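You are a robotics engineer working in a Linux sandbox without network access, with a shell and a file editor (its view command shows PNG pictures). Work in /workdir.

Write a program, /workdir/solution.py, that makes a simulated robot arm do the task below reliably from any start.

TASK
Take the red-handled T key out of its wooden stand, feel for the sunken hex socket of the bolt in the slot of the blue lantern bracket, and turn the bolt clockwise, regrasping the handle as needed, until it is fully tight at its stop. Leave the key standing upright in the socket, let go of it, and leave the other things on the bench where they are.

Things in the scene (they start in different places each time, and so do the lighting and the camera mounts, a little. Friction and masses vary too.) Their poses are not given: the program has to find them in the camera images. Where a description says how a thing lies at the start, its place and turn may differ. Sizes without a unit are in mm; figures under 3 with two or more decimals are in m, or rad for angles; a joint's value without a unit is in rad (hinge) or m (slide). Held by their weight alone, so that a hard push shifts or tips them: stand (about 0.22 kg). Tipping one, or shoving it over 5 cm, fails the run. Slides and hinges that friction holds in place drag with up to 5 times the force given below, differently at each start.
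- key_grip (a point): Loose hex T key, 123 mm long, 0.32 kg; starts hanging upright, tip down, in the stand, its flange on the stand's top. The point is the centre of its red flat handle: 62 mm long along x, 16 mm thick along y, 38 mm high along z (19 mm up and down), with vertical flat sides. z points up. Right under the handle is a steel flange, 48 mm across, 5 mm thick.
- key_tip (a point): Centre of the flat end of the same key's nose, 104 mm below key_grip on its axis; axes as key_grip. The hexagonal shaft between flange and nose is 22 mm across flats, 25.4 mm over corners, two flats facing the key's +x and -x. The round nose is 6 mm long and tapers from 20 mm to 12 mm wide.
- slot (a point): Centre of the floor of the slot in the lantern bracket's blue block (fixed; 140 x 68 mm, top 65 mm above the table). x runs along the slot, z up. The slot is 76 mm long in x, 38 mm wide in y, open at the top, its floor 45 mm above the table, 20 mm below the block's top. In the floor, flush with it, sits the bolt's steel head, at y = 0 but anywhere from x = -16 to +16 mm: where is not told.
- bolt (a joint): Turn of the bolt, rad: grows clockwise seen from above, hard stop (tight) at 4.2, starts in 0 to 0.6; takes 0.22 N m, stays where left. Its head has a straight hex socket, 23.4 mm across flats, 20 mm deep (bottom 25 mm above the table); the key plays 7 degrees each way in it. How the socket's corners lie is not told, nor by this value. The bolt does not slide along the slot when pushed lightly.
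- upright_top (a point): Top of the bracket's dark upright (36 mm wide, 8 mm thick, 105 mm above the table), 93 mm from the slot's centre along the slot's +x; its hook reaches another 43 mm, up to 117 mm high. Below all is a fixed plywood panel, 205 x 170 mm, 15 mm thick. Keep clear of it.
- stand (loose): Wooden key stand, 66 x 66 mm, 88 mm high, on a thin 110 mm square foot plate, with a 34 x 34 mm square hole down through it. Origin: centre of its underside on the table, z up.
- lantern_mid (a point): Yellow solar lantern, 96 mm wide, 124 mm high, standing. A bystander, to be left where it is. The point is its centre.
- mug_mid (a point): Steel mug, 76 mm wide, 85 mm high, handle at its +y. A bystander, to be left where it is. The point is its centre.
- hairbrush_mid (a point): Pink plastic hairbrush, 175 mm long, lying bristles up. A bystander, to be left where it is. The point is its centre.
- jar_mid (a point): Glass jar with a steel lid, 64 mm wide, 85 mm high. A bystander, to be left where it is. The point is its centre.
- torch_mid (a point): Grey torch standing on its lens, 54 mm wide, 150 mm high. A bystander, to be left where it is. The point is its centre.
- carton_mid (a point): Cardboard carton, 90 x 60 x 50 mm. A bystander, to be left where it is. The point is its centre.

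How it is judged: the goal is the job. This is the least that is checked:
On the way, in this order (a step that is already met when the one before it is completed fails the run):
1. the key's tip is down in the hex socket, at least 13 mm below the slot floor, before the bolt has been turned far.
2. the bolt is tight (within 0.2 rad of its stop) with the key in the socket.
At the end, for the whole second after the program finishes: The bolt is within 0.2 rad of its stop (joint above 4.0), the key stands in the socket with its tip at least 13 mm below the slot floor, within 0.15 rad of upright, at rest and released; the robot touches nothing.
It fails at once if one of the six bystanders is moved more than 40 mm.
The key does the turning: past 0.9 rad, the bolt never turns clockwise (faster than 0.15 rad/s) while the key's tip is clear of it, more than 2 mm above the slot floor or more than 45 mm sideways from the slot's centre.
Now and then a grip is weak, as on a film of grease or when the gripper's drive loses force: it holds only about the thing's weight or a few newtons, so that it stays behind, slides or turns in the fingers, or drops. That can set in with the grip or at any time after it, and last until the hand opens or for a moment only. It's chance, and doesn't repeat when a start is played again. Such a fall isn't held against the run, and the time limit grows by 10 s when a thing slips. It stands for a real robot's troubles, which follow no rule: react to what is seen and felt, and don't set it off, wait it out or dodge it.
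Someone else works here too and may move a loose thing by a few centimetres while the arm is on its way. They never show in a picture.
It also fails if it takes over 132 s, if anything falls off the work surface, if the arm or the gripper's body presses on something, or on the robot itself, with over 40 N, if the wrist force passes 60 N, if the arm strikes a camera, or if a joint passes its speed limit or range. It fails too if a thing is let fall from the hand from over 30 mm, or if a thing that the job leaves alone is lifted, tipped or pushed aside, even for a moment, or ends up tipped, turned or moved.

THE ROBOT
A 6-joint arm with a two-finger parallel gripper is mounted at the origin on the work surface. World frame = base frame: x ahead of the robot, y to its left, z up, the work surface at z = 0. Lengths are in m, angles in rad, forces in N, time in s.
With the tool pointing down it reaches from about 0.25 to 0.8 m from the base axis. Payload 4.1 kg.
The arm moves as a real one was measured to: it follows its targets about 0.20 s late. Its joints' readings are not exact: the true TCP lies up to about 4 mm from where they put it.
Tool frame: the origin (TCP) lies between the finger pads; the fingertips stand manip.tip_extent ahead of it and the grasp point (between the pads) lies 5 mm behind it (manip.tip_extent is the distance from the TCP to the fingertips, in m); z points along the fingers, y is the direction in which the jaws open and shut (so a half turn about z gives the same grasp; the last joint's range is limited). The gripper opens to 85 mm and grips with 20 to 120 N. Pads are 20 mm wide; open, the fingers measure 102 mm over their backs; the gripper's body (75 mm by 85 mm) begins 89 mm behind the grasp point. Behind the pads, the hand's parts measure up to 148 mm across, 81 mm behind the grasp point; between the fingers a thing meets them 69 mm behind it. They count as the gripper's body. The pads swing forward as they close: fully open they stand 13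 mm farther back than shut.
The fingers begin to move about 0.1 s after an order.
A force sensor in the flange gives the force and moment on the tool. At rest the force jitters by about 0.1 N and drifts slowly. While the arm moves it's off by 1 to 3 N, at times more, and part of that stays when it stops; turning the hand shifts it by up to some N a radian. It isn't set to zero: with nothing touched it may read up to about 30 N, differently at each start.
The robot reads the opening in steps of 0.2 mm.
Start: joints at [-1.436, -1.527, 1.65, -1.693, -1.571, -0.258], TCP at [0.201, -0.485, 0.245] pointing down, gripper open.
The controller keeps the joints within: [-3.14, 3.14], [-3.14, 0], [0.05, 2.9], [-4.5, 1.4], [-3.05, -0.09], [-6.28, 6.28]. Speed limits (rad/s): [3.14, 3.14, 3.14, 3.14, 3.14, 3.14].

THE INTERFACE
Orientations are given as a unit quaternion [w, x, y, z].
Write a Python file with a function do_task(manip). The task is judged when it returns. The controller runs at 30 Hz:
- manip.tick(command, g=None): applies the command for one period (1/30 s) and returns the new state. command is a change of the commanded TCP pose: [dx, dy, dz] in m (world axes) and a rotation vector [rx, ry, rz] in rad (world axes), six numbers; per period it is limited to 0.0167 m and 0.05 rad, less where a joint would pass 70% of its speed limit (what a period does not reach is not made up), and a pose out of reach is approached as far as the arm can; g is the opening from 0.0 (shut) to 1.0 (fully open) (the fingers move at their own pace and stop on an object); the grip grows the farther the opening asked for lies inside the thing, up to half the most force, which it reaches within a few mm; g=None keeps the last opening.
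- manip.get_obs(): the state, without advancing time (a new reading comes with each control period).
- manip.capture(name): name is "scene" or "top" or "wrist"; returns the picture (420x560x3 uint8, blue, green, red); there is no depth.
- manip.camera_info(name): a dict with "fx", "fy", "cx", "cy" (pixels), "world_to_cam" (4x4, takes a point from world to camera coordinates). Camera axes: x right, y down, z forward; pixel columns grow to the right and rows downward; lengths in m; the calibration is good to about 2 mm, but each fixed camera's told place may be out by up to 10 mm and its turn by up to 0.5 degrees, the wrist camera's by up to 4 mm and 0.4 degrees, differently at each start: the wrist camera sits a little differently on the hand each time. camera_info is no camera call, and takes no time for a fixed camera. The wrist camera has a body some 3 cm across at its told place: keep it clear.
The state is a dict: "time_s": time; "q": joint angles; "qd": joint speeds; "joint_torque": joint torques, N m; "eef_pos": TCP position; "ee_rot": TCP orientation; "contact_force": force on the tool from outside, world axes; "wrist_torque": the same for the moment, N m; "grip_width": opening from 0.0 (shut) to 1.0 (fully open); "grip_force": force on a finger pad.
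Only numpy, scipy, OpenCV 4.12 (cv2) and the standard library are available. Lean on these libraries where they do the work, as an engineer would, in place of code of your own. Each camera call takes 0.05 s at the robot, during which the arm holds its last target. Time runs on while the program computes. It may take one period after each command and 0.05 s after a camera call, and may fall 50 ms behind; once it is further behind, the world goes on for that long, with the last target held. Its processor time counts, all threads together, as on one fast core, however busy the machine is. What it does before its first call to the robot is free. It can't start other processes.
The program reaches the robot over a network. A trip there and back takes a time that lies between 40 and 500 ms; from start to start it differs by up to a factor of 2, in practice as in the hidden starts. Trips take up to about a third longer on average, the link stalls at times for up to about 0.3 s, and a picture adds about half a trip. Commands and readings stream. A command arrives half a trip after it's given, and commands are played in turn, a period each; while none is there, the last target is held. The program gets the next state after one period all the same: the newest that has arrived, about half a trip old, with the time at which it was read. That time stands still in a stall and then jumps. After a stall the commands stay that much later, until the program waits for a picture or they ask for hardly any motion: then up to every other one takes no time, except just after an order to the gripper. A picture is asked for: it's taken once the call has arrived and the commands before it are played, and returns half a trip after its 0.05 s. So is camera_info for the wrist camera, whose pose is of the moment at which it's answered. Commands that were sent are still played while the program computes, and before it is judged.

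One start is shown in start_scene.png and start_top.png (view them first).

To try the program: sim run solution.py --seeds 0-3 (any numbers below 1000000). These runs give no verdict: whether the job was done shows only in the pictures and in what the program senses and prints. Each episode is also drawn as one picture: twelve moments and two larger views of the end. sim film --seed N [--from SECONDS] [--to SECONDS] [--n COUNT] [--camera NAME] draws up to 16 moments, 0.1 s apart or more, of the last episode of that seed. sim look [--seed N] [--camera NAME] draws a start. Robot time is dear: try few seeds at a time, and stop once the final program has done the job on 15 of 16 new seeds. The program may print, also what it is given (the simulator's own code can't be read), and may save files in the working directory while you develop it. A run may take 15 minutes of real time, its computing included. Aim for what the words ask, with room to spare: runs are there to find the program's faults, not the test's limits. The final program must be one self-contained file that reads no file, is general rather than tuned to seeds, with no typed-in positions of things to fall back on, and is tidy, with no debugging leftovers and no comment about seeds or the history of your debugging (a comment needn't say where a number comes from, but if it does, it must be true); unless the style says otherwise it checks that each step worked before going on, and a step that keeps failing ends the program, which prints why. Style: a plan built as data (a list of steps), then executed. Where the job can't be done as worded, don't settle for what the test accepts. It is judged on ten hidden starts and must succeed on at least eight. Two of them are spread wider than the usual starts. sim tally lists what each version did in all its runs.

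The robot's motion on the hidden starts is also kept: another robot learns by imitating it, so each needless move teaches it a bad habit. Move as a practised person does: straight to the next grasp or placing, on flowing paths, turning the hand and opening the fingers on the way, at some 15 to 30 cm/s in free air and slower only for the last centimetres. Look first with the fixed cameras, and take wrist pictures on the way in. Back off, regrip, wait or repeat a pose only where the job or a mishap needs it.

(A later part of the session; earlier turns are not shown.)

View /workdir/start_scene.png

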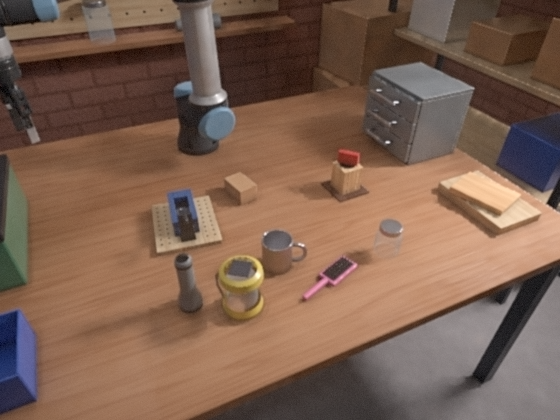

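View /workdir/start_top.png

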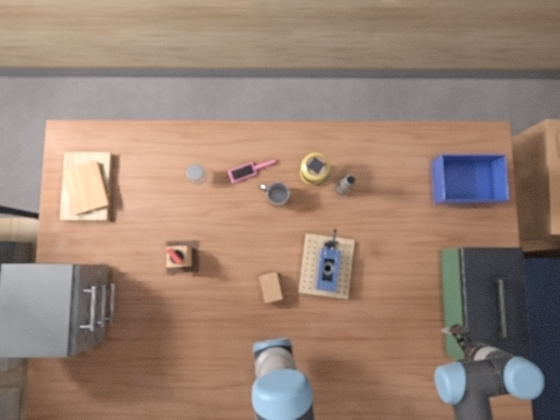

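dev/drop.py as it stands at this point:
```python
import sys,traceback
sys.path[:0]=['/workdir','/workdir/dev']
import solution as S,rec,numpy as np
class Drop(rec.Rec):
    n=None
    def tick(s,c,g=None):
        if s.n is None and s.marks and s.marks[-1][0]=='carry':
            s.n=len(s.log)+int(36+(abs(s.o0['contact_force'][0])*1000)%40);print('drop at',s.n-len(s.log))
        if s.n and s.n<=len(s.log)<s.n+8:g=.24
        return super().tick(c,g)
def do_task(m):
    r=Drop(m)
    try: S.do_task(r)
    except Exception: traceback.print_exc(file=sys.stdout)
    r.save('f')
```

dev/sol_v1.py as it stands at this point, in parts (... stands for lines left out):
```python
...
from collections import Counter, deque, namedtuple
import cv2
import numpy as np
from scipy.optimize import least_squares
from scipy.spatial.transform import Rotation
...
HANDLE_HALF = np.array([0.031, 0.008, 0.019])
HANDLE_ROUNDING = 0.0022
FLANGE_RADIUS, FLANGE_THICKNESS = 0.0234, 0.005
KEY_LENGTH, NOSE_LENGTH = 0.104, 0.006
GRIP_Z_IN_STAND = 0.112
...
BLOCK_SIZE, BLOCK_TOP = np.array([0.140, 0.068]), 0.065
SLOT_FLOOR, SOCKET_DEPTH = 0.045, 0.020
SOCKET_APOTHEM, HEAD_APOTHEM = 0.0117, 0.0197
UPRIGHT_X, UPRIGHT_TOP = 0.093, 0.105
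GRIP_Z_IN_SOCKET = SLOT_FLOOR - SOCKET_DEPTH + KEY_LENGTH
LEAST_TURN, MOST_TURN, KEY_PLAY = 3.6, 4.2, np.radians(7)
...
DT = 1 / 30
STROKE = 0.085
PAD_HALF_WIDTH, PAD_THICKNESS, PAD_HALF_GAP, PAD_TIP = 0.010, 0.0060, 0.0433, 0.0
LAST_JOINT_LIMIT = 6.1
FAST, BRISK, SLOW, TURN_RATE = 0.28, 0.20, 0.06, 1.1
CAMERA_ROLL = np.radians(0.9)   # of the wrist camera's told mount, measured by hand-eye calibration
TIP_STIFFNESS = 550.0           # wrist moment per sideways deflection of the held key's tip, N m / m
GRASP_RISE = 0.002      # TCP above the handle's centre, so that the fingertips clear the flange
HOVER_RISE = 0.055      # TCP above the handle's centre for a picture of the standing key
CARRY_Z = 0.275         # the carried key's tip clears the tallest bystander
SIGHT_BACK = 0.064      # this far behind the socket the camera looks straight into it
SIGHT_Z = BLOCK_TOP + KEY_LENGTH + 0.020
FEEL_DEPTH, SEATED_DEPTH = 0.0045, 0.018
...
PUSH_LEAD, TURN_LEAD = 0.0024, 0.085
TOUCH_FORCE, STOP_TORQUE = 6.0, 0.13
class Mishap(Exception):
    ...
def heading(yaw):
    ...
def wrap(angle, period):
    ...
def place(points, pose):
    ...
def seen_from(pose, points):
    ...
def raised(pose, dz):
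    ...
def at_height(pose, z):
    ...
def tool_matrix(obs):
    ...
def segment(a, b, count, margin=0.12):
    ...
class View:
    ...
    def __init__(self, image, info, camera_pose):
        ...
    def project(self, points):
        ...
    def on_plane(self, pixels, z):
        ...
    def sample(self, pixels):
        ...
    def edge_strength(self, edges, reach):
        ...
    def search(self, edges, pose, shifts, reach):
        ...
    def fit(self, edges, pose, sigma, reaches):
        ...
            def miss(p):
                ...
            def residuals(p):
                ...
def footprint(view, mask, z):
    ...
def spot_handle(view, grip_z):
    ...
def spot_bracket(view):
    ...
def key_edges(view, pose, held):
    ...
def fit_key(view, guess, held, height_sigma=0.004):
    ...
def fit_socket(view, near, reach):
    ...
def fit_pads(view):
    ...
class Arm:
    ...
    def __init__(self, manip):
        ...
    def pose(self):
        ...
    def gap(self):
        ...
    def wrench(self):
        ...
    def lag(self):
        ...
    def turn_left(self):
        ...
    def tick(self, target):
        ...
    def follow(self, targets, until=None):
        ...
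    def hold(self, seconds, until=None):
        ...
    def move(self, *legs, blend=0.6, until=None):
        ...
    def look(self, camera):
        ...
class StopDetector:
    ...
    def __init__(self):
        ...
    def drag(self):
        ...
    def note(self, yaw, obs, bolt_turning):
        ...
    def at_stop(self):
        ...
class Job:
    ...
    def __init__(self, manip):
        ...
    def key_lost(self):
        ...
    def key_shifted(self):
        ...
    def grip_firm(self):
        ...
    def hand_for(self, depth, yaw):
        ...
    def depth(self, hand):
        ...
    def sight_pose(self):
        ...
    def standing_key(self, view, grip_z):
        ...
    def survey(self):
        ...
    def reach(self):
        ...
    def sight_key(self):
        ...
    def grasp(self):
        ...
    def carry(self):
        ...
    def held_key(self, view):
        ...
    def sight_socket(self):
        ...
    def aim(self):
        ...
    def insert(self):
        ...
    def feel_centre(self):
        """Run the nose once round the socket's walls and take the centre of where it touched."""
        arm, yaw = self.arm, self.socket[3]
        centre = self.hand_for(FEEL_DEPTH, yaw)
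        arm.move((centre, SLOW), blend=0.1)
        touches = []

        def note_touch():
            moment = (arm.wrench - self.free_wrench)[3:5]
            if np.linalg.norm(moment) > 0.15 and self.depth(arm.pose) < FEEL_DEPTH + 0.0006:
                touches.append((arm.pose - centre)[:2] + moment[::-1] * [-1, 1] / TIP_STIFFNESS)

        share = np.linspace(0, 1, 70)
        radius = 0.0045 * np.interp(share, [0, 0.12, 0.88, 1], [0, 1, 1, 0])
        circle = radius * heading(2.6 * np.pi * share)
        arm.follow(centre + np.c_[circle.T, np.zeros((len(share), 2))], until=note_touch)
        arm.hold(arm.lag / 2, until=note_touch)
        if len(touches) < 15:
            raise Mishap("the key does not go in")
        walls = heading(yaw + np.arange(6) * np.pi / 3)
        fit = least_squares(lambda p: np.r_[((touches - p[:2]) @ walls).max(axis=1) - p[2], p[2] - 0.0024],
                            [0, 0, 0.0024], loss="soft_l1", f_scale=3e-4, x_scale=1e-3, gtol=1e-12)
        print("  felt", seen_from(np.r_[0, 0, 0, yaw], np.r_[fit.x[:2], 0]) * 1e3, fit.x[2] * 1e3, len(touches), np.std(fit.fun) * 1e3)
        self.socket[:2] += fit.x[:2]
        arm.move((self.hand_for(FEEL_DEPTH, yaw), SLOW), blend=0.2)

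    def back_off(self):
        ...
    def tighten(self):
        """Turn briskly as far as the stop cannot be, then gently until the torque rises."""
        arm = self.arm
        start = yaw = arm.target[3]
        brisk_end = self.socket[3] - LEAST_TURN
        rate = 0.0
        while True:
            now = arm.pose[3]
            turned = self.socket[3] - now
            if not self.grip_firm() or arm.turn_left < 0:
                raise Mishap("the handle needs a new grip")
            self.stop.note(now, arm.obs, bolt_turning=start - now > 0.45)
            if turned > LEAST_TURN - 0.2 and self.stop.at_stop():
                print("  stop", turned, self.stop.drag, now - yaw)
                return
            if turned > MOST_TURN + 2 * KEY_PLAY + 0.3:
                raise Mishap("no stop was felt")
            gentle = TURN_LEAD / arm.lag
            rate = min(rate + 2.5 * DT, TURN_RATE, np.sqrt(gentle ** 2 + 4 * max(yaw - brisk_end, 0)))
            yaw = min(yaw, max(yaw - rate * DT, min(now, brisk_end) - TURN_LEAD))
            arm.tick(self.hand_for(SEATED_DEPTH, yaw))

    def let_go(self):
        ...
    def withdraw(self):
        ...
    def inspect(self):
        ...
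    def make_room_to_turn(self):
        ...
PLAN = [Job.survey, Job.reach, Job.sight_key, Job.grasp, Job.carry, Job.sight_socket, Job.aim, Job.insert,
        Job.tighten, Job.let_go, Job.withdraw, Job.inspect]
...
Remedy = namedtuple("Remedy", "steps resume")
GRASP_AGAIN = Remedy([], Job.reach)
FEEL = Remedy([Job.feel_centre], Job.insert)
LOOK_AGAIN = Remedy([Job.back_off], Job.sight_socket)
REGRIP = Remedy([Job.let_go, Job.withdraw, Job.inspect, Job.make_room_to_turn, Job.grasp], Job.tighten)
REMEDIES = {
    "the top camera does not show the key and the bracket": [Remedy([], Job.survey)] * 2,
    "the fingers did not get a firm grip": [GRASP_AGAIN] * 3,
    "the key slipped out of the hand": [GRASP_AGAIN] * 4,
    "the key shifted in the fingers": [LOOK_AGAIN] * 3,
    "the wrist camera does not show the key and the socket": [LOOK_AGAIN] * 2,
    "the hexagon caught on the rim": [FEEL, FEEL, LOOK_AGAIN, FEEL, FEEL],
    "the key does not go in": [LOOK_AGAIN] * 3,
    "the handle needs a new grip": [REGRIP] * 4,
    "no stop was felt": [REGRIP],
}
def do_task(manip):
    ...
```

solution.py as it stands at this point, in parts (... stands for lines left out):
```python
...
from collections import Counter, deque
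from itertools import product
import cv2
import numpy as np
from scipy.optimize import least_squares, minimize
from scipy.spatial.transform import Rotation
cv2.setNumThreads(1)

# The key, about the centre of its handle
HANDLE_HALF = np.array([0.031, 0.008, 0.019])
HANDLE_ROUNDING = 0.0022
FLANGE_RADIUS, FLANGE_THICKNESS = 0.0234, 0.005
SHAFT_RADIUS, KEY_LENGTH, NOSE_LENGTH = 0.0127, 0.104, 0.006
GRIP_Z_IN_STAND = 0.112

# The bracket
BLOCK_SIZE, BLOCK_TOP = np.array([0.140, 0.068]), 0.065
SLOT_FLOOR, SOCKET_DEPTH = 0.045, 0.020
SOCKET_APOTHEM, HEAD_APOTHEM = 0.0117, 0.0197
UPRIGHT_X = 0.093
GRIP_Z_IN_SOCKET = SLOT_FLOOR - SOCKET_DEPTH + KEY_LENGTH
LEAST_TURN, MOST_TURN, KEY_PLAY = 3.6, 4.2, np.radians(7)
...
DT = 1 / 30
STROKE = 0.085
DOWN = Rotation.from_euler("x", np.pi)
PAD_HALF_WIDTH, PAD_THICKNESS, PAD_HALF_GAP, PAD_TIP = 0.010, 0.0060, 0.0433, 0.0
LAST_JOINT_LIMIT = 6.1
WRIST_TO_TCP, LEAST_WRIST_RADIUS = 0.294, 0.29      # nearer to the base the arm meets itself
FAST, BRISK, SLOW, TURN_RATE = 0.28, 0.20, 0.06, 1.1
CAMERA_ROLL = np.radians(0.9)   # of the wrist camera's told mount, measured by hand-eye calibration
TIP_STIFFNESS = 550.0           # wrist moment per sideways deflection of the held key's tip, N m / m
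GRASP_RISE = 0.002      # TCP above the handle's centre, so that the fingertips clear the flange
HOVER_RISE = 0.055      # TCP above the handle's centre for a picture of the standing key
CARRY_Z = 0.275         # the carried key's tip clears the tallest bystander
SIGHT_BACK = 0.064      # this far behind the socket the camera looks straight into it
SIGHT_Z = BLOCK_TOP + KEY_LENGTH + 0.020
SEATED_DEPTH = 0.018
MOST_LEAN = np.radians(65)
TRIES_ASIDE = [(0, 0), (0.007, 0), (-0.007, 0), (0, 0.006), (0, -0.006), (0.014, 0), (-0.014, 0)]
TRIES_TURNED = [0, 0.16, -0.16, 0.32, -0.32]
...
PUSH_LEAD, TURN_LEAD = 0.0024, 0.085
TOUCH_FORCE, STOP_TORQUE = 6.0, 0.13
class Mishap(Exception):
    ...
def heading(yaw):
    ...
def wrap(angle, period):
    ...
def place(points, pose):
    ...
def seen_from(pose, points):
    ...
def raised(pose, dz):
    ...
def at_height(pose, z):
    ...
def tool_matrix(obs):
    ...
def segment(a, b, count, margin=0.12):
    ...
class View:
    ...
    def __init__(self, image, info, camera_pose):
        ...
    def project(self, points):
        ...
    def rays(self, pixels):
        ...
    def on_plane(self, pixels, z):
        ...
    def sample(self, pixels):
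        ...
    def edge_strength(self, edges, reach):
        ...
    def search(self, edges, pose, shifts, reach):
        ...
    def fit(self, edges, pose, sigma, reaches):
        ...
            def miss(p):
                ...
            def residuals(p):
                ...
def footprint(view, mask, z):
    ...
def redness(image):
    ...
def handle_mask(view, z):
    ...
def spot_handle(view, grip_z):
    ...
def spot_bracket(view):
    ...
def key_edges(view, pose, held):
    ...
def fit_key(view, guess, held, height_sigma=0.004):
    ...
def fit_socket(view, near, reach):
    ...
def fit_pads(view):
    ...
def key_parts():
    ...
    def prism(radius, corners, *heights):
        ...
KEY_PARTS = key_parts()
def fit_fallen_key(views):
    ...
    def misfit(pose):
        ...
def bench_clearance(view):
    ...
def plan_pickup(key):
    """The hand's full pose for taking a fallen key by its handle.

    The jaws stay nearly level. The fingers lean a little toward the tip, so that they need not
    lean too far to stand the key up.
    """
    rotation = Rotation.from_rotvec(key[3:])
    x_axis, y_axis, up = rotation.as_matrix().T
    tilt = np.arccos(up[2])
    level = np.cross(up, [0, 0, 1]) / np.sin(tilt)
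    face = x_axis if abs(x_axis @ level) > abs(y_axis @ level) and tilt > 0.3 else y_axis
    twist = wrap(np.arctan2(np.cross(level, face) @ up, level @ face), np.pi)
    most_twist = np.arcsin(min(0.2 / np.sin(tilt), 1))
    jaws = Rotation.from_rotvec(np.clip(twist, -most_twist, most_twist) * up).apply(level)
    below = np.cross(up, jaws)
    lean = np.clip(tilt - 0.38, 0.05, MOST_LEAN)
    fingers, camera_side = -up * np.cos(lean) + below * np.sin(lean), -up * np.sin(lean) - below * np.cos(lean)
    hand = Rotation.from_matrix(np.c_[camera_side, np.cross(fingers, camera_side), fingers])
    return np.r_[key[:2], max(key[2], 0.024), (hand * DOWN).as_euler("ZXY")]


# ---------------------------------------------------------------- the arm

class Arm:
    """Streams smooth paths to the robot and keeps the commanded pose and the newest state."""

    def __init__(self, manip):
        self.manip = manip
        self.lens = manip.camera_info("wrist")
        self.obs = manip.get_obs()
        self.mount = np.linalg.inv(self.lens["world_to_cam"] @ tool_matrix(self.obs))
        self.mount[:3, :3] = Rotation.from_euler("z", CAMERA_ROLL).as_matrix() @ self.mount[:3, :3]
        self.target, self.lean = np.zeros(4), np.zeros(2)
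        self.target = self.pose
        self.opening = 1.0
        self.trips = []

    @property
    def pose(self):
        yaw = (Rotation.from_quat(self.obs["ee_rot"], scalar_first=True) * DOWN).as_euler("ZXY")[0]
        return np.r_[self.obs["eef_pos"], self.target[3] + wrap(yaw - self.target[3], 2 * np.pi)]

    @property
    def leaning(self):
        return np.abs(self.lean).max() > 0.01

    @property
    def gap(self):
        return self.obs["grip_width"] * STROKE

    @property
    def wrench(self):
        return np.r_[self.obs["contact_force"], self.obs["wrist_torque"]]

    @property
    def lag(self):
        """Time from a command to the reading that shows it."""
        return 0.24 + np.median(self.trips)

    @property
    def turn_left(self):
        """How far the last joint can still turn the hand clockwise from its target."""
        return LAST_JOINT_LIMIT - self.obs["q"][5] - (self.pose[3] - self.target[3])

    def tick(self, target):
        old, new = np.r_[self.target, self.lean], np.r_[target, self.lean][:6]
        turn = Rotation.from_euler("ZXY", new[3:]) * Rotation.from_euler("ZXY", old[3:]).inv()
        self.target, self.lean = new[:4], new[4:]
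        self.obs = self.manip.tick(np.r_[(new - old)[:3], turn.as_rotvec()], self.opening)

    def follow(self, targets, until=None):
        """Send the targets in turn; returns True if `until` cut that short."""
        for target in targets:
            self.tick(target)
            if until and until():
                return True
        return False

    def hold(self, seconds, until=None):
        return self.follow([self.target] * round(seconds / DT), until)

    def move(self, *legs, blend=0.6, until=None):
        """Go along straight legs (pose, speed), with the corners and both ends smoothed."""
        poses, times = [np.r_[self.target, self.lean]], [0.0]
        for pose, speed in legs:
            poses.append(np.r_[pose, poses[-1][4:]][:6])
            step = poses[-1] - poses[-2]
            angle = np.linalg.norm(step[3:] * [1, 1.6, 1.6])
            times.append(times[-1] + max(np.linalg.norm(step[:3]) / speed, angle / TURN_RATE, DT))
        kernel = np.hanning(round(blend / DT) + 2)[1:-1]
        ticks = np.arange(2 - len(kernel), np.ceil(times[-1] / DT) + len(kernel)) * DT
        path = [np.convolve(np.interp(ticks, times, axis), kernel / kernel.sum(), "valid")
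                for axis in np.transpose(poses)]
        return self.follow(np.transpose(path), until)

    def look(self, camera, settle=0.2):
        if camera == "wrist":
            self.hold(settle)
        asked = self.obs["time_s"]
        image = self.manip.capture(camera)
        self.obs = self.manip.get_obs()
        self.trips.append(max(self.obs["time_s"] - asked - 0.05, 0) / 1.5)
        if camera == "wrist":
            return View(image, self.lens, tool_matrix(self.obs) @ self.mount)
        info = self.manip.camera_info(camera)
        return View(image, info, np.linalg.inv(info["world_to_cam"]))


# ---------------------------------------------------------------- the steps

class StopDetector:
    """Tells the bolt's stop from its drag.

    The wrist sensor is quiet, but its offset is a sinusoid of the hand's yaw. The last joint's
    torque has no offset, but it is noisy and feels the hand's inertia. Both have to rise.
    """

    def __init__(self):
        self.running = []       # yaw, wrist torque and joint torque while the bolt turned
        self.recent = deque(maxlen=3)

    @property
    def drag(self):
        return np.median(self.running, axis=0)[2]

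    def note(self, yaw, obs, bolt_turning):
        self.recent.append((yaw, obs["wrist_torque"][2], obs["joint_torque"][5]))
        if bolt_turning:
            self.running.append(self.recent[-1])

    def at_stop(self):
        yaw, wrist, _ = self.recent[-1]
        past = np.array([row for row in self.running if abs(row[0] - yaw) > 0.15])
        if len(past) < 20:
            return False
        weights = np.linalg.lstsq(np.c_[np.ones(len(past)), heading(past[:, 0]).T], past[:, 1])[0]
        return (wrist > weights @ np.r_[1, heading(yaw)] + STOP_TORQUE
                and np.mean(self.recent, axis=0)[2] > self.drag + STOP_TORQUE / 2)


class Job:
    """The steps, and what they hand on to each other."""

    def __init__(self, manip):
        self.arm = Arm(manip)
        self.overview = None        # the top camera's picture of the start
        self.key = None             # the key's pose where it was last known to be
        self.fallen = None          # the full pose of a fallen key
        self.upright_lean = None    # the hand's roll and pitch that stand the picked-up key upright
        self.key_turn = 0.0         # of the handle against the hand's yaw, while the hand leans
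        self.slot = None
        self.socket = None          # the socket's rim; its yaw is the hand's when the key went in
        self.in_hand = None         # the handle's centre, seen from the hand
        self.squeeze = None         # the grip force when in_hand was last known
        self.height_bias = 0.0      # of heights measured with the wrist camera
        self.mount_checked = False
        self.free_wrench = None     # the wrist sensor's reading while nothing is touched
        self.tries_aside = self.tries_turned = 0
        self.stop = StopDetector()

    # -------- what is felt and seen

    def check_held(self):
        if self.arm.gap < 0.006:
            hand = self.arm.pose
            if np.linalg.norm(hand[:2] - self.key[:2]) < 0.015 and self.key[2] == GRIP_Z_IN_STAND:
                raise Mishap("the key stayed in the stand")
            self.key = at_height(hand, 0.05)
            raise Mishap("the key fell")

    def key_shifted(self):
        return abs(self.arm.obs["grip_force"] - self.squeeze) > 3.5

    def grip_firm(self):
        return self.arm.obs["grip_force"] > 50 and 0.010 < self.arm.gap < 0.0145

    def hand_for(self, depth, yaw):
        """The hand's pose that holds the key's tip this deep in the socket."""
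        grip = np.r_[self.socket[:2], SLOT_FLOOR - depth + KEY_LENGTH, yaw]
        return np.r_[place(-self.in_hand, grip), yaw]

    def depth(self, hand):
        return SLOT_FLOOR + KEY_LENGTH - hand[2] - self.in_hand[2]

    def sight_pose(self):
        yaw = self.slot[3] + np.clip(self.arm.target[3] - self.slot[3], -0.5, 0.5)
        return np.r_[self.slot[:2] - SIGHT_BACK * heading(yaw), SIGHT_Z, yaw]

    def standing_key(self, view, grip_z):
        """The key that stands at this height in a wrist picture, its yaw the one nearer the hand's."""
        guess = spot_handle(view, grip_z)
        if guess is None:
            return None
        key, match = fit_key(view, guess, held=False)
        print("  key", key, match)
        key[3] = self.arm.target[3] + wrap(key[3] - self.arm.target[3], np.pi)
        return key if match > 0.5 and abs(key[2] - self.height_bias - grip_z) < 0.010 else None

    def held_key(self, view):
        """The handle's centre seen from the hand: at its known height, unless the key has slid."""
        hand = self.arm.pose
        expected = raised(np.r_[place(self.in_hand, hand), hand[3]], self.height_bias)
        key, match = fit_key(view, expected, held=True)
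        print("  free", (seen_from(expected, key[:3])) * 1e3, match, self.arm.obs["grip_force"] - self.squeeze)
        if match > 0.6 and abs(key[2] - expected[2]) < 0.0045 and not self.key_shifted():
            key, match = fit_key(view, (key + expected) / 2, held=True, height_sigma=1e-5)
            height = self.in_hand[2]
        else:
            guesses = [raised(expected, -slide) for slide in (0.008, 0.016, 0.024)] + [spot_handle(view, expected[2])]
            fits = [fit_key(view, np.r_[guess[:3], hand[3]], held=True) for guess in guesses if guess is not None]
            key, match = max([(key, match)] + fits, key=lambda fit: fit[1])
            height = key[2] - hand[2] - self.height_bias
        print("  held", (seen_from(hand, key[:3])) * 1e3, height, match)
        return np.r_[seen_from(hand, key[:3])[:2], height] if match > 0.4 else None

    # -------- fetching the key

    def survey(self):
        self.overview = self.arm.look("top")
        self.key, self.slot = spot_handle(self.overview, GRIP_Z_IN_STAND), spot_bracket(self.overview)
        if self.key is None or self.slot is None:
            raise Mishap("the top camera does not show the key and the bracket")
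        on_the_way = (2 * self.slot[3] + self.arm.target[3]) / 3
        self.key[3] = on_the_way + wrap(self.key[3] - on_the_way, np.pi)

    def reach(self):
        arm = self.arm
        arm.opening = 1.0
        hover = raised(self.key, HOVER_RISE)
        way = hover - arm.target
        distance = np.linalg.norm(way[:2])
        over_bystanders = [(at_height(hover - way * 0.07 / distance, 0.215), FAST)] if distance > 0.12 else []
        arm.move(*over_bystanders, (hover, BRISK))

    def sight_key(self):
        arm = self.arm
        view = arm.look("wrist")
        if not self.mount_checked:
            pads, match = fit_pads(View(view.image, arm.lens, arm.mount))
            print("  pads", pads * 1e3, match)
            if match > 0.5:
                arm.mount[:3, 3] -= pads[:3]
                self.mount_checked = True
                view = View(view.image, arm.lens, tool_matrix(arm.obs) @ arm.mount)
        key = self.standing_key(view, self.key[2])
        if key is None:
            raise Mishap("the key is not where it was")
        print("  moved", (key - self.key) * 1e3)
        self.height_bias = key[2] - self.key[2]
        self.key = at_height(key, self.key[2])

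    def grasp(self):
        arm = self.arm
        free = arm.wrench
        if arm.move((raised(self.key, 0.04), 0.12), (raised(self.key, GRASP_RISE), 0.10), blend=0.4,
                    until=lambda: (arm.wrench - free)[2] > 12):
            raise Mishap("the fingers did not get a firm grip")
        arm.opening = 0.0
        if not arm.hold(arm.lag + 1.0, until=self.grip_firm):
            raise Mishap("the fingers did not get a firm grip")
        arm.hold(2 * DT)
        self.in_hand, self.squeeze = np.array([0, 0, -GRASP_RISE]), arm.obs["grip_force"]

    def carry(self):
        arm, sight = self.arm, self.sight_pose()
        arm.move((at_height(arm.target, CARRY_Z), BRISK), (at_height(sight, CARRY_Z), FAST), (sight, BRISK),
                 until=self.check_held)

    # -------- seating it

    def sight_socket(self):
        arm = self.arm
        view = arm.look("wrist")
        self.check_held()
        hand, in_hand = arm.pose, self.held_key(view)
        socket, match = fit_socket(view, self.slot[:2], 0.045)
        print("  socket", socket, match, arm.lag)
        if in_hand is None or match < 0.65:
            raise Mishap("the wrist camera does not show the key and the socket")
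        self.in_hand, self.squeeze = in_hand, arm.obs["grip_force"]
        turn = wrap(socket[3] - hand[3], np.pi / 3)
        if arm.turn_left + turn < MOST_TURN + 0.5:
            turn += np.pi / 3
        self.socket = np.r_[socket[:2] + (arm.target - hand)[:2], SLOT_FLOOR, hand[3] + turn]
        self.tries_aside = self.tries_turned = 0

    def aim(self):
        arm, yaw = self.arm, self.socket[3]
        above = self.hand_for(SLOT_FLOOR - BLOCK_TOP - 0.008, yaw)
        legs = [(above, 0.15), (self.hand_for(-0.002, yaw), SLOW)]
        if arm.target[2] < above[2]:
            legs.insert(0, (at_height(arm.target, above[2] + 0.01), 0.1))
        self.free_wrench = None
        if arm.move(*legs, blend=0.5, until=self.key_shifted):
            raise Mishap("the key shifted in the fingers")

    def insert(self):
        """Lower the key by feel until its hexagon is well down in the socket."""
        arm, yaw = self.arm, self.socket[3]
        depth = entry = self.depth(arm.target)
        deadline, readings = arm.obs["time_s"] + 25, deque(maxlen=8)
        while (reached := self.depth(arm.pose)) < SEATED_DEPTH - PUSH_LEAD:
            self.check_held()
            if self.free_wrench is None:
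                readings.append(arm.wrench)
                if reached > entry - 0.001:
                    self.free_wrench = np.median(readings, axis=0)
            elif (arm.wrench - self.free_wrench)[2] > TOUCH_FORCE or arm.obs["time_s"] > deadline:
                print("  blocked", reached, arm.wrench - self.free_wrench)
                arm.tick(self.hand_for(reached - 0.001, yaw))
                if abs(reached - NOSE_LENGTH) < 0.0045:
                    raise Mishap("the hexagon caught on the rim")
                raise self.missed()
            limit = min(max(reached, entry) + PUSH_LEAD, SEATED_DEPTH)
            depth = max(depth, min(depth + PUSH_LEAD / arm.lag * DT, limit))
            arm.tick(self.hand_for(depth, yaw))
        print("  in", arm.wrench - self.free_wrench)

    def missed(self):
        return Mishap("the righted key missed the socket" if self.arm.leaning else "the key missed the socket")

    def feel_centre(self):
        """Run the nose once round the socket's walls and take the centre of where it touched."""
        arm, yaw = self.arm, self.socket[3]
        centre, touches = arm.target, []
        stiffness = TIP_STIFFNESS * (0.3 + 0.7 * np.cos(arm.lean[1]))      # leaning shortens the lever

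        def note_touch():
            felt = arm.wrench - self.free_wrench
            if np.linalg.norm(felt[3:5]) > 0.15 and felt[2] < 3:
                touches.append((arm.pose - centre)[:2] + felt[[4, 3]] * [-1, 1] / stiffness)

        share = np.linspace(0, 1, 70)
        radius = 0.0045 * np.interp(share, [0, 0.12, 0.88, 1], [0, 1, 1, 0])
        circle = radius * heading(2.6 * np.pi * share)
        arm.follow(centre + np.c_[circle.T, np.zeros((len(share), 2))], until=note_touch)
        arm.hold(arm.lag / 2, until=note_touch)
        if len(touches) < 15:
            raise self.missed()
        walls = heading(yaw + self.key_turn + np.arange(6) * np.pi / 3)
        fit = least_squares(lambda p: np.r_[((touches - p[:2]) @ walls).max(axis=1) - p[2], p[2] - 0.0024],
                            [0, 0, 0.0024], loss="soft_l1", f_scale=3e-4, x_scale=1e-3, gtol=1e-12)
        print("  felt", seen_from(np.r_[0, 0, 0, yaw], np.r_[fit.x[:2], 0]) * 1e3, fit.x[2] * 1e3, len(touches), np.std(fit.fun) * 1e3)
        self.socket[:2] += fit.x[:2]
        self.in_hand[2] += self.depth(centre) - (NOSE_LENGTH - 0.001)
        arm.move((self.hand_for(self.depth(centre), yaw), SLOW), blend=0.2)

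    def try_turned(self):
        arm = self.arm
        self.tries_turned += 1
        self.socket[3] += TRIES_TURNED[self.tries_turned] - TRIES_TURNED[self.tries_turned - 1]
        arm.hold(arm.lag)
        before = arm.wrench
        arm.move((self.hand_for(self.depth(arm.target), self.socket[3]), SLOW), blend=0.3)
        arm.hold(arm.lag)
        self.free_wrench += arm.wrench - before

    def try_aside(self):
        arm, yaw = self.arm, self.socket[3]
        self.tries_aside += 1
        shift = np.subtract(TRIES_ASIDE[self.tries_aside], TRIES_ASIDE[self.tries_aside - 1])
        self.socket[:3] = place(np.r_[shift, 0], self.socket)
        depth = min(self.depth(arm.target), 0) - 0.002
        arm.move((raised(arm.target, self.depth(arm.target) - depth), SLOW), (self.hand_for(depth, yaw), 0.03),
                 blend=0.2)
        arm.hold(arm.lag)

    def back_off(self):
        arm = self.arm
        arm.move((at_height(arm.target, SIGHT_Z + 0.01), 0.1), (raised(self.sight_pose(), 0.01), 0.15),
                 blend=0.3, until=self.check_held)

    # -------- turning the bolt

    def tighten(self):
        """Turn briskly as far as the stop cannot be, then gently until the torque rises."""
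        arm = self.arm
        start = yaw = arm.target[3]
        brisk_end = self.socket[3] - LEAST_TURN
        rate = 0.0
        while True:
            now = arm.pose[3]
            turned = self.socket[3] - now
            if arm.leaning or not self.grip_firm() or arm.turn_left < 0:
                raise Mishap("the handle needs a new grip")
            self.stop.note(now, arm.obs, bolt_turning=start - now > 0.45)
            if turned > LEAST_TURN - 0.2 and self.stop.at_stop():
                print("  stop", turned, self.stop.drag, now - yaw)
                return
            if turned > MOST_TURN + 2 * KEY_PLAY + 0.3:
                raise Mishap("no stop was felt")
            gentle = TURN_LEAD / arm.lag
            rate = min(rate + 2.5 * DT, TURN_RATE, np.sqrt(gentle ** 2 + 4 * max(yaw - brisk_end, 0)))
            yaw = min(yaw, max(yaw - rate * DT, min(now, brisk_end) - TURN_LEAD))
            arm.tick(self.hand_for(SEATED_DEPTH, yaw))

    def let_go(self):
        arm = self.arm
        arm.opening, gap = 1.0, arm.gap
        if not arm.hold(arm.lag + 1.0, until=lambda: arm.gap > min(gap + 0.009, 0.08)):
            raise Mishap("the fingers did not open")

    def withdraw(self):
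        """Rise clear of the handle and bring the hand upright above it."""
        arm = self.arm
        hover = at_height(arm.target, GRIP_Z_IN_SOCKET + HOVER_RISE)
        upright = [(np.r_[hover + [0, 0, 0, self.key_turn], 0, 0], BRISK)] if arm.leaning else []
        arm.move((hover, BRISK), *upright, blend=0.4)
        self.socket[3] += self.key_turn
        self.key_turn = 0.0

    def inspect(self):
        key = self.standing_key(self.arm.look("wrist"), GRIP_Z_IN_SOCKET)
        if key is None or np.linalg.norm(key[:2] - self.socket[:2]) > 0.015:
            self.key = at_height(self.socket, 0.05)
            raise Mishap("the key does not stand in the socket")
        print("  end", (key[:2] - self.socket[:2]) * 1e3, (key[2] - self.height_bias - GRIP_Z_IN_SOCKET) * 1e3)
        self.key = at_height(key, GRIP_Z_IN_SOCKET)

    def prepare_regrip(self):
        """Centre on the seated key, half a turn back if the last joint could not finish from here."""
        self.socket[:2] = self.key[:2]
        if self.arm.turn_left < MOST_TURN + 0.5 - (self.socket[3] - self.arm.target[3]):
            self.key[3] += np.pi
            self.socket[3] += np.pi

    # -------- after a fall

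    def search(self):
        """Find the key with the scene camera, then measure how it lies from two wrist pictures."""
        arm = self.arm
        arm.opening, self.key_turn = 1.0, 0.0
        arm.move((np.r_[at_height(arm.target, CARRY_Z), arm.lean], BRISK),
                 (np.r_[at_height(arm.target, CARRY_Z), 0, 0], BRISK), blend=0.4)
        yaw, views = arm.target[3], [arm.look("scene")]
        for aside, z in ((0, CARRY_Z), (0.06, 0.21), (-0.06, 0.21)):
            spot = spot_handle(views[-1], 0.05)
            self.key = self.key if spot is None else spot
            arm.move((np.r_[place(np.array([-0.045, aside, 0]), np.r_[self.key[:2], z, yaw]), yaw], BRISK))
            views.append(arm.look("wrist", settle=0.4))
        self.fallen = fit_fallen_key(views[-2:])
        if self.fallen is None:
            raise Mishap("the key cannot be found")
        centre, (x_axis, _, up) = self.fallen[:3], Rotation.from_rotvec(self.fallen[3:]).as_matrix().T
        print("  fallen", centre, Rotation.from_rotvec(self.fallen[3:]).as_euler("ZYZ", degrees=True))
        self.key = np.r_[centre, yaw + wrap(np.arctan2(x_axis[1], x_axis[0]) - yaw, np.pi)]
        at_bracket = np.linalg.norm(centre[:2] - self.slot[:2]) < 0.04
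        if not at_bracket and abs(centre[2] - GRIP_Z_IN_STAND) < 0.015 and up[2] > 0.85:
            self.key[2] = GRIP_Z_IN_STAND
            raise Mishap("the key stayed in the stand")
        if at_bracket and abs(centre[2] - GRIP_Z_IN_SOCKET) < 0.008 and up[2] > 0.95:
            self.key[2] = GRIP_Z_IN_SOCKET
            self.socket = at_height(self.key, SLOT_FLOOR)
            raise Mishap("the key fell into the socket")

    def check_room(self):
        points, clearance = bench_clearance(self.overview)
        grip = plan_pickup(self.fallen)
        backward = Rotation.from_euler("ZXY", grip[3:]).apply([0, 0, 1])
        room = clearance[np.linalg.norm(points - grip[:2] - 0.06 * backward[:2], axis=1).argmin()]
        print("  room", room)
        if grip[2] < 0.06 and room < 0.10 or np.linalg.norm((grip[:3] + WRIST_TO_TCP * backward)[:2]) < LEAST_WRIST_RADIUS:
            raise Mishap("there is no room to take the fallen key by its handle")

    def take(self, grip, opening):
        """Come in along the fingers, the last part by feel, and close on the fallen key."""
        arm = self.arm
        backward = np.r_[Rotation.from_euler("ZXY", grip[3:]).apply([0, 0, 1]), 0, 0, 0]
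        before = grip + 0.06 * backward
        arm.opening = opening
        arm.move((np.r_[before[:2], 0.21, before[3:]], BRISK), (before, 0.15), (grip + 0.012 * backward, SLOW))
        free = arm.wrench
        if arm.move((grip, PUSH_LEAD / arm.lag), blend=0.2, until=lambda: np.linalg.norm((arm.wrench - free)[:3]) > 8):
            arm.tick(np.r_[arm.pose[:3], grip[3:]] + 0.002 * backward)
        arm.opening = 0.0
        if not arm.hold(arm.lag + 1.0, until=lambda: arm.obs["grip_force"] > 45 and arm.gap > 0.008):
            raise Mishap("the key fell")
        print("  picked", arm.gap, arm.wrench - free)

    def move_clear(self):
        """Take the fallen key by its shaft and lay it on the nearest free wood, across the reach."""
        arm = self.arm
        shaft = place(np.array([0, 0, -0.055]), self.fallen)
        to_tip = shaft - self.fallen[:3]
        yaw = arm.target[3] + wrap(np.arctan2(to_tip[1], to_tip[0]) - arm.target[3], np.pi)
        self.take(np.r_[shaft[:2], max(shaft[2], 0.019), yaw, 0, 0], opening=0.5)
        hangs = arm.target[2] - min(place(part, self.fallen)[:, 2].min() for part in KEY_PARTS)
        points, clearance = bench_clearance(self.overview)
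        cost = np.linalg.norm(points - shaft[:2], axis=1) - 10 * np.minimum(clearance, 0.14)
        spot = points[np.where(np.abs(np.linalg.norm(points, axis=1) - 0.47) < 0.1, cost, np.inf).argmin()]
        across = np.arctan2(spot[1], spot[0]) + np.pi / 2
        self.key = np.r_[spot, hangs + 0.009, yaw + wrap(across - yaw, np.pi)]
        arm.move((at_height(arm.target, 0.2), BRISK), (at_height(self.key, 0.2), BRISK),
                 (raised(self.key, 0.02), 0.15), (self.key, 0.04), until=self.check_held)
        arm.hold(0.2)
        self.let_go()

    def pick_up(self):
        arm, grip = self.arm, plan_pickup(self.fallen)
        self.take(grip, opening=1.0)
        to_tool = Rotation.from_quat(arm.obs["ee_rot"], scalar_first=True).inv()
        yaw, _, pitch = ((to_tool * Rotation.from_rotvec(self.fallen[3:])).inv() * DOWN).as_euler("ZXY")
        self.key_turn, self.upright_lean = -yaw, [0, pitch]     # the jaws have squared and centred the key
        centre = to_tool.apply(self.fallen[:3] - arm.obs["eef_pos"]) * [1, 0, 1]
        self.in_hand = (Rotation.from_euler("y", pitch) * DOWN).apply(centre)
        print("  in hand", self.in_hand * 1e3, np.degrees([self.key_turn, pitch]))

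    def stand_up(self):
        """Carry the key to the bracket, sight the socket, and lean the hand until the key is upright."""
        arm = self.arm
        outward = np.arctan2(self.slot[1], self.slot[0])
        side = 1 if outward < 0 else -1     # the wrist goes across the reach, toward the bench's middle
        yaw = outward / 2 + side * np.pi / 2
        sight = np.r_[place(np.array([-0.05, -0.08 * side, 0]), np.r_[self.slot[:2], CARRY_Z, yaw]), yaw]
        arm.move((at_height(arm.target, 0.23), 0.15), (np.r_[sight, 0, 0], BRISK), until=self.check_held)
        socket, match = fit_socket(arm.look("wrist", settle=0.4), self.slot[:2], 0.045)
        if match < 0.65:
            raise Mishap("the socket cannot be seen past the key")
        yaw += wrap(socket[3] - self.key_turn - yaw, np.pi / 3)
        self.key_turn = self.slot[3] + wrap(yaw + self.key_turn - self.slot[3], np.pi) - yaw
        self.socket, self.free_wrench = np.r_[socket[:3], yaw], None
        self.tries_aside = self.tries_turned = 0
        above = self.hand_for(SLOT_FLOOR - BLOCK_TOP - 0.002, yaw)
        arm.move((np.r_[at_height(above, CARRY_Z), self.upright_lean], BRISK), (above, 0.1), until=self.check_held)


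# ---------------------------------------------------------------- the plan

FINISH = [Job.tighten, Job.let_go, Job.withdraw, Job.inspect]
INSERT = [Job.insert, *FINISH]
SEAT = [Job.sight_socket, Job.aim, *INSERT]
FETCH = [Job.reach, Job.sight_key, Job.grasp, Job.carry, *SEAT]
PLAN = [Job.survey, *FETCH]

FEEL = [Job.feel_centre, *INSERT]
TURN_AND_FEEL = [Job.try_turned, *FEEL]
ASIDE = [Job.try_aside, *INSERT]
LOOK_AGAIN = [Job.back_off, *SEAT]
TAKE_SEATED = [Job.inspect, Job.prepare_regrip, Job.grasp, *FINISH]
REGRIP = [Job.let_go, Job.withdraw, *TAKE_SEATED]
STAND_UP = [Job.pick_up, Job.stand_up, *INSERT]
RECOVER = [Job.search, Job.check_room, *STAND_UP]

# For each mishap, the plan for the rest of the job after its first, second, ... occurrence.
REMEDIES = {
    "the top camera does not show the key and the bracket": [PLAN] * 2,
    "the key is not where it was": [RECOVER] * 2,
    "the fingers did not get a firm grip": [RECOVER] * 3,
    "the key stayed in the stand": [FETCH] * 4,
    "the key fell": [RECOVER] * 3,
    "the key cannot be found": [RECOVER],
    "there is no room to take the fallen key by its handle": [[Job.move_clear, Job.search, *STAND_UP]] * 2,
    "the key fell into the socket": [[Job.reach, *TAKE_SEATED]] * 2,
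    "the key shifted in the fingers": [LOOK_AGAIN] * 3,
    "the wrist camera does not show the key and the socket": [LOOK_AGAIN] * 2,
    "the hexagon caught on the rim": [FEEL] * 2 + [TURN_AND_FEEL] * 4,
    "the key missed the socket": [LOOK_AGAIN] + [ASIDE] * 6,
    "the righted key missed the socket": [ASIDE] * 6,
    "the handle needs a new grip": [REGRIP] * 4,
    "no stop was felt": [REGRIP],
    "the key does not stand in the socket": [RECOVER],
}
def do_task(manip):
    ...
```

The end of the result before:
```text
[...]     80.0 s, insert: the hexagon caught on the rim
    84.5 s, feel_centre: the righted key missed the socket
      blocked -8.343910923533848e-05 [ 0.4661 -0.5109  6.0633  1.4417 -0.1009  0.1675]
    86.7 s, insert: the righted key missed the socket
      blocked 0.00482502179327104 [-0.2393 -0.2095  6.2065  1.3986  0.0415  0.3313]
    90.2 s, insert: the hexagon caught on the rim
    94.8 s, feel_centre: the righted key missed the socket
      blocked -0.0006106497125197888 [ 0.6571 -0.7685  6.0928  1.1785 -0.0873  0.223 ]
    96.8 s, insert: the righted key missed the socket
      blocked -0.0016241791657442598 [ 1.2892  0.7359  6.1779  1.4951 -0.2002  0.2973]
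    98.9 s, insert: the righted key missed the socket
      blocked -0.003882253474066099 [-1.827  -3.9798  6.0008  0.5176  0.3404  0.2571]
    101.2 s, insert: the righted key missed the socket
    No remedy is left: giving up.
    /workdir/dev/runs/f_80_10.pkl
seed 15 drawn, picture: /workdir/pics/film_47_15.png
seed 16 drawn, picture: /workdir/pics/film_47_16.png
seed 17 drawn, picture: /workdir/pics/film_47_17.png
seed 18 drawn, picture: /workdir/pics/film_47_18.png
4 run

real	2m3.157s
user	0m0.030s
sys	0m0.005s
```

```bash
cd /workdir && cp solution.py dev/sol_v2.py && python3 - <<'E'
s=open('solution.py').read()
def rep(a,b,n=1):
    global s
    assert s.count(a)==n,(a,s.count(a))
    s=s.replace(a,b)
rep("GRIP_Z_IN_STAND = 0.112\n","STAND_TOP, GRIP_Z_IN_STAND = 0.088, 0.112\n")
rep('''    @property
    def leaning(self):
        return np.abs(self.lean).max() > 0.01

''','')
rep('''        self.key_turn = 0.0         # of the handle against the hand's yaw, while the hand leans
''','''        self.key_turn = None        # of the picked-up key's handle against the hand's yaw
        self.stand = None           # where the key stood in its stand
''')
rep('''    def hand_for(self, depth, yaw):
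        """The hand's pose that holds the key's tip this deep in the socket."""
        grip = np.r_[self.socket[:2], SLOT_FLOOR - depth + KEY_LENGTH, yaw]
        return np.r_[place(-self.in_hand, grip), yaw]
''','''    def hand_over(self, spot, tip_z, yaw):
        """The hand's pose that holds the key's tip at this height over a spot."""
        return np.r_[place(-self.in_hand, np.r_[spot[:2], tip_z + KEY_LENGTH, yaw]), yaw]

    def hand_for(self, depth, yaw):
        return self.hand_over(self.socket, SLOT_FLOOR - depth, yaw)
''')
rep("arm.move(*over_bystanders, (hover, BRISK))","arm.move(*over_bystanders, (np.r_[hover, 0, 0], BRISK))")
rep('''        self.key = at_height(key, self.key[2])

    def grasp''','''        self.key = self.stand = at_height(key, self.key[2])

    def grasp''')
rep("raise self.missed()",'raise Mishap("the key missed the socket")',2)
rep('''    def missed(self):
        return Mishap("the righted key missed the socket" if self.arm.leaning else "the key missed the socket")

''','')
rep('''        stiffness = TIP_STIFFNESS * (0.3 + 0.7 * np.cos(arm.lean[1]))      # leaning shortens the lever
''','')
rep("[-1, 1] / stiffness)","[-1, 1] / TIP_STIFFNESS)")
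rep("heading(yaw + self.key_turn + np.arange(6)","heading(yaw + np.arange(6)")
rep("if arm.leaning or not self.grip_firm()","if not self.grip_firm()")
a=s.index("    def withdraw(self):");b=s.index("    def inspect(self):")
s=s[:a]+'''    def withdraw(self):
        self.arm.move((at_height(self.arm.target, GRIP_Z_IN_SOCKET + HOVER_RISE), BRISK), blend=0.4)

'''+s[b:]
rep("arm.opening, self.key_turn = 1.0, 0.0","arm.opening = 1.0")
a=s.index("    def stand_up(self):");b=s.index("# ---------------------------------------------------------------- the plan")
s=s[:a]+'''    def stand_up(self):
        """Carry the key to above its stand and lean the hand until the key hangs upright."""
        arm = self.arm
        outward = np.arctan2(self.stand[1], self.stand[0])
        yaw = outward / 2 - np.copysign(np.pi / 2, outward)     # the wrist goes toward the bench's middle
        above = self.hand_over(self.stand, STAND_TOP + 0.008, yaw)
        high = at_height(above, CARRY_Z)
        arm.move((at_height(arm.target, 0.23), 0.15), (np.r_[high, 0, 0], BRISK),
                 (np.r_[high, self.upright_lean], BRISK), (above, 0.12), until=self.check_held)
        self.key = np.r_[self.stand[:3], self.slot[3] + wrap(yaw + self.key_turn - self.slot[3], np.pi)]

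    def put_back(self):
        """Lower the key into the stand by feel, trying a little aside whenever it lands on the rim."""
        arm, above = self.arm, self.arm.target
        for shift in TRIES_ASIDE:
            start = np.r_[place(np.r_[shift, 0], above), above[3]]
            arm.move((at_height(arm.target, above[2]), SLOW), (start, SLOW), blend=0.2)
            arm.hold(arm.lag, until=self.check_held)
            free = arm.wrench
            arm.move((raised(start, -0.030), 0.012), (at_height(start, GRIP_Z_IN_STAND + 0.008), 0.04), blend=0.2,
                     until=lambda: (arm.wrench - free)[2] > TOUCH_FORCE)
            print("  put", arm.pose[2], arm.target[2], arm.wrench - free)
            if arm.target[2] < GRIP_Z_IN_STAND + 0.02:
                arm.hold(0.3)
                return
        raise Mishap("the key does not go back into its stand")


'''+s[b:]
rep("STAND_UP = [Job.pick_up, Job.stand_up, *INSERT]","STAND_UP = [Job.pick_up, Job.stand_up, Job.put_back, Job.let_go, *FETCH]")
rep('''    "the righted key missed the socket": [ASIDE] * 6,
''','')
open('solution.py','w').write(s)
E
sim run dev/drop.py --seeds 15-18
```

```text
seed 15: ran (83.67 s, 1.62 s of it while the program computed)
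  peaks (forces smoothed over 0.04 s; joint_speed as a share of its limit): {'wrist_N': 11.47, 'joint_speed': 0.57}
  printed:
      pads [ 0.417  -4.6931 -2.9038 12.1036] 0.82
      key [0.3748 0.2519 0.1127 0.0589] 0.7796610169491526
      moved [  6.141    1.322    0.6968 -37.9517]
    drop at 69
    10.2 s, carry: the key fell
      fallen [ 0.3821 -0.1585  0.0286] [-161.8823   79.7147  119.3619]
      room 0.06
    18.1 s, check_room: there is no room to take the fallen key by its handle
      picked 0.020314402810304447 [-3.3982  1.5324 15.0991  0.4693  1.0403  0.0138]
      fallen [ 0.3263 -0.2791  0.0258] [-122.5959   77.966   118.1235]
      picked 0.058755503512880565 [-2.4105 -0.8478 17.3768  1.1649 -1.0719  0.1401]
      in hand [-0.1834 -0.     -0.2376] [-73.7321  56.2242]
      put 0.14034501967641042 0.11999999999999998 [ 0.1767 -0.1138  0.4861 -0.0079 -0.0144  0.0148]
      key [0.3748 0.2461 0.1108 0.8594] 0.7542372881355932
      moved [  0.0161  -5.7151  -1.1658 279.6254]
      free [0.1076 0.0069 0.7485] 0.9487179487179487 -0.7012939453125
      held [-0.0587 -0.0002 -2.7893] -0.002 0.9358974358974359
      socket [ 0.6217 -0.1296  0.045   0.7102] 0.8753038048744202 0.5567000000000002
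      in [-0.266   0.2673  0.0443 -0.01    0.0014  0.0104]
      stop 3.997311348705591 0.9869757523754071 0.07282315383793403
      key [ 0.6223 -0.1303  0.1306 -0.9582] 0.8050847457627118
      end [ 0.5024 -0.6145] 2.8052235852678575
    The bolt is tight and the key stands in its socket.
    /workdir/dev/runs/f_32_65.pkl
seed 16: ran (91.98 s, 1.57 s of it while the program computed)
  peaks (forces smoothed over 0.04 s; joint_speed as a share of its limit): {'wrist_N': 11.72, 'joint_speed': 0.5}
  printed:
      pads [-2.0817 -1.7533 -0.9151 16.5333] 0.58
      key [ 0.4595 -0.3324  0.1135  0.1509] 0.8813559322033898
      moved [ 11.761    1.7271   1.5162 -49.8713]
    drop at 61
    9.1 s, carry: the key fell
      fallen [ 0.6011 -0.016   0.03  ] [ 64.0225  77.7028 122.86  ]
      room 0.031984497
    17.8 s, check_room: there is no room to take the fallen key by its handle
      picked 0.02109572599531616 [-1.1884  0.1021 12.1893  0.2228  0.7743  0.0057]
      fallen [0.2639 0.2764 0.0301] [127.3002  77.8403 118.9429]
      picked 0.05781791569086651 [ 2.9022 -1.4314 10.8286 -1.8665 -1.0372  0.2275]
      in hand [-0.6496 -0.      0.0633] [-72.787   56.0178]
      put 0.14308021539294247 0.11999999999999998 [ 0.6659  0.6105 -0.1873  0.0305 -0.006   0.008 ]
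      key [ 0.4604 -0.3329  0.1143 -0.0049] 0.8813559322033898
      moved [ 0.8984 -0.5788  2.3475  7.8038]
      free [-0.2969 -0.2129 -3.5657] 0.8846153846153846 4.917936987076246
      held [-0.3116 -0.2054 -3.2446] -0.0055920703378632974 0.9102564102564102
      socket [0.5535 0.1752 0.045  0.8209] 0.8630238771438599 0.670533333333337
      in [-0.7333  0.166   0.51   -0.0039  0.0071  0.0041]
      stop 3.9248107298673394 0.946637553469063 0.0809320136722782
      key [ 0.5539  0.1754  0.132  -0.7789] 0.847457627118644
      end [0.155  0.2589] 0.6898774807841401
    The bolt is tight and the key stands in its socket.
    /workdir/dev/runs/f_83_90.pkl
seed 17: stopped at 56.28 s: the force at the wrist passed 60 N (56.28 s, 1.37 s of it while the program computed)
  peaks (forces smoothed over 0.04 s; joint_speed as a share of its limit): {'wrist_N': 60.4, 'joint_speed': 0.41}
  printed:
      pads [ 2.1569 -1.2976 -3.035  19.0302] 0.83
      key [ 0.4869  0.2193  0.1112 -0.2922] 0.8135593220338984
      moved [13.5611 -4.4947 -0.7524 -2.5074]
    drop at 42
    8.9 s, carry: the key fell
      fallen [0.5533 0.0093 0.0301] [-56.1987  79.9361  60.0945]
      room 0.028969
    16.0 s, check_room: there is no room to take the fallen key by its handle
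      picked 0.020001873536299765 [-0.8217  1.4314  6.8006  0.2494  0.2354  0.0209]
      fallen [0.3281 0.2739 0.0294] [-46.0861  83.4037  60.2231]
      picked 0.05813044496487119 [-1.6446  1.8363 11.8726  1.2648  1.8862 -0.2235]
      in hand [-0.5714 -0.     -0.3246] [-108.2323   61.6571]
      put 0.18473946697743718 0.17812464063632882 [-2.1047 -4.0174 14.9729  3.3372  1.2442  0.5885]
seed 18: ran (87.27 s, 1.57 s of it while the program computed)
  peaks (forces smoothed over 0.04 s; joint_speed as a share of its limit): {'wrist_N': 13.02, 'joint_speed': 0.59}
  printed:
      pads [-1.922  -0.2922 -3.7998 16.17  ] 0.68
      key [ 0.364  -0.3136  0.1106  0.0592] 0.8559322033898306
      moved [ -3.4589 -11.8876  -1.3671 -64.3451]
    drop at 49
    7.9 s, carry: the key fell
      fallen [ 0.4804 -0.0541  0.0259] [ 54.1176  80.4154 126.9938]
      room 0.0529535
    15.1 s, check_room: there is no room to take the fallen key by its handle
      picked 0.020158138173302108 [ 0.1291  1.1084  8.9564  0.1417  0.2611 -0.0061]
      fallen [0.2875 0.2265 0.0269] [123.0802  78.9646 120.7514]
      picked 0.058286709601873536 [ 2.9447 -2.3632 11.7605 -2.1687 -0.8058  0.1737]
      in hand [-0.7139 -0.      0.1305] [-70.9269  57.1312]
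      put 0.1397326421550178 0.11999999999999998 [ 0.699  -0.1518  0.7362 -0.0022  0.0226 -0.0096]
      key [ 0.3649 -0.3112  0.1126 -0.0574] 0.788135593220339
      moved [  0.8814   2.3495   0.5854 -34.7199]
      free [-0.7064  0.0984 -1.9753] 0.9102564102564102 -0.8412752862204798
      held [-0.3914  0.0798 -2.4062] -0.002 0.8589743589743589
      socket [0.5906 0.1831 0.045  0.1423] 0.8541849255561829 0.5566666666666663
      in [ 0.2685 -0.5858 -0.6795 -0.2209  0.0825 -0.0222]
      stop 4.447984856737276 0.5987742374541217 0.07969782417654159
      key [ 0.5905  0.1824  0.1302 -1.042 ] 0.847457627118644
      end [-0.2363 -0.7176] 0.6137313279300505
    The bolt is tight and the key stands in its socket.
    /workdir/dev/runs/f_80_10.pkl
seed 15 drawn, picture: /workdir/pics/film_51_15.png
seed 16 drawn, picture: /workdir/pics/film_51_16.png
seed 17 drawn, picture: /workdir/pics/film_51_17.png
seed 18 drawn, picture: /workdir/pics/film_51_18.png
4 run
```

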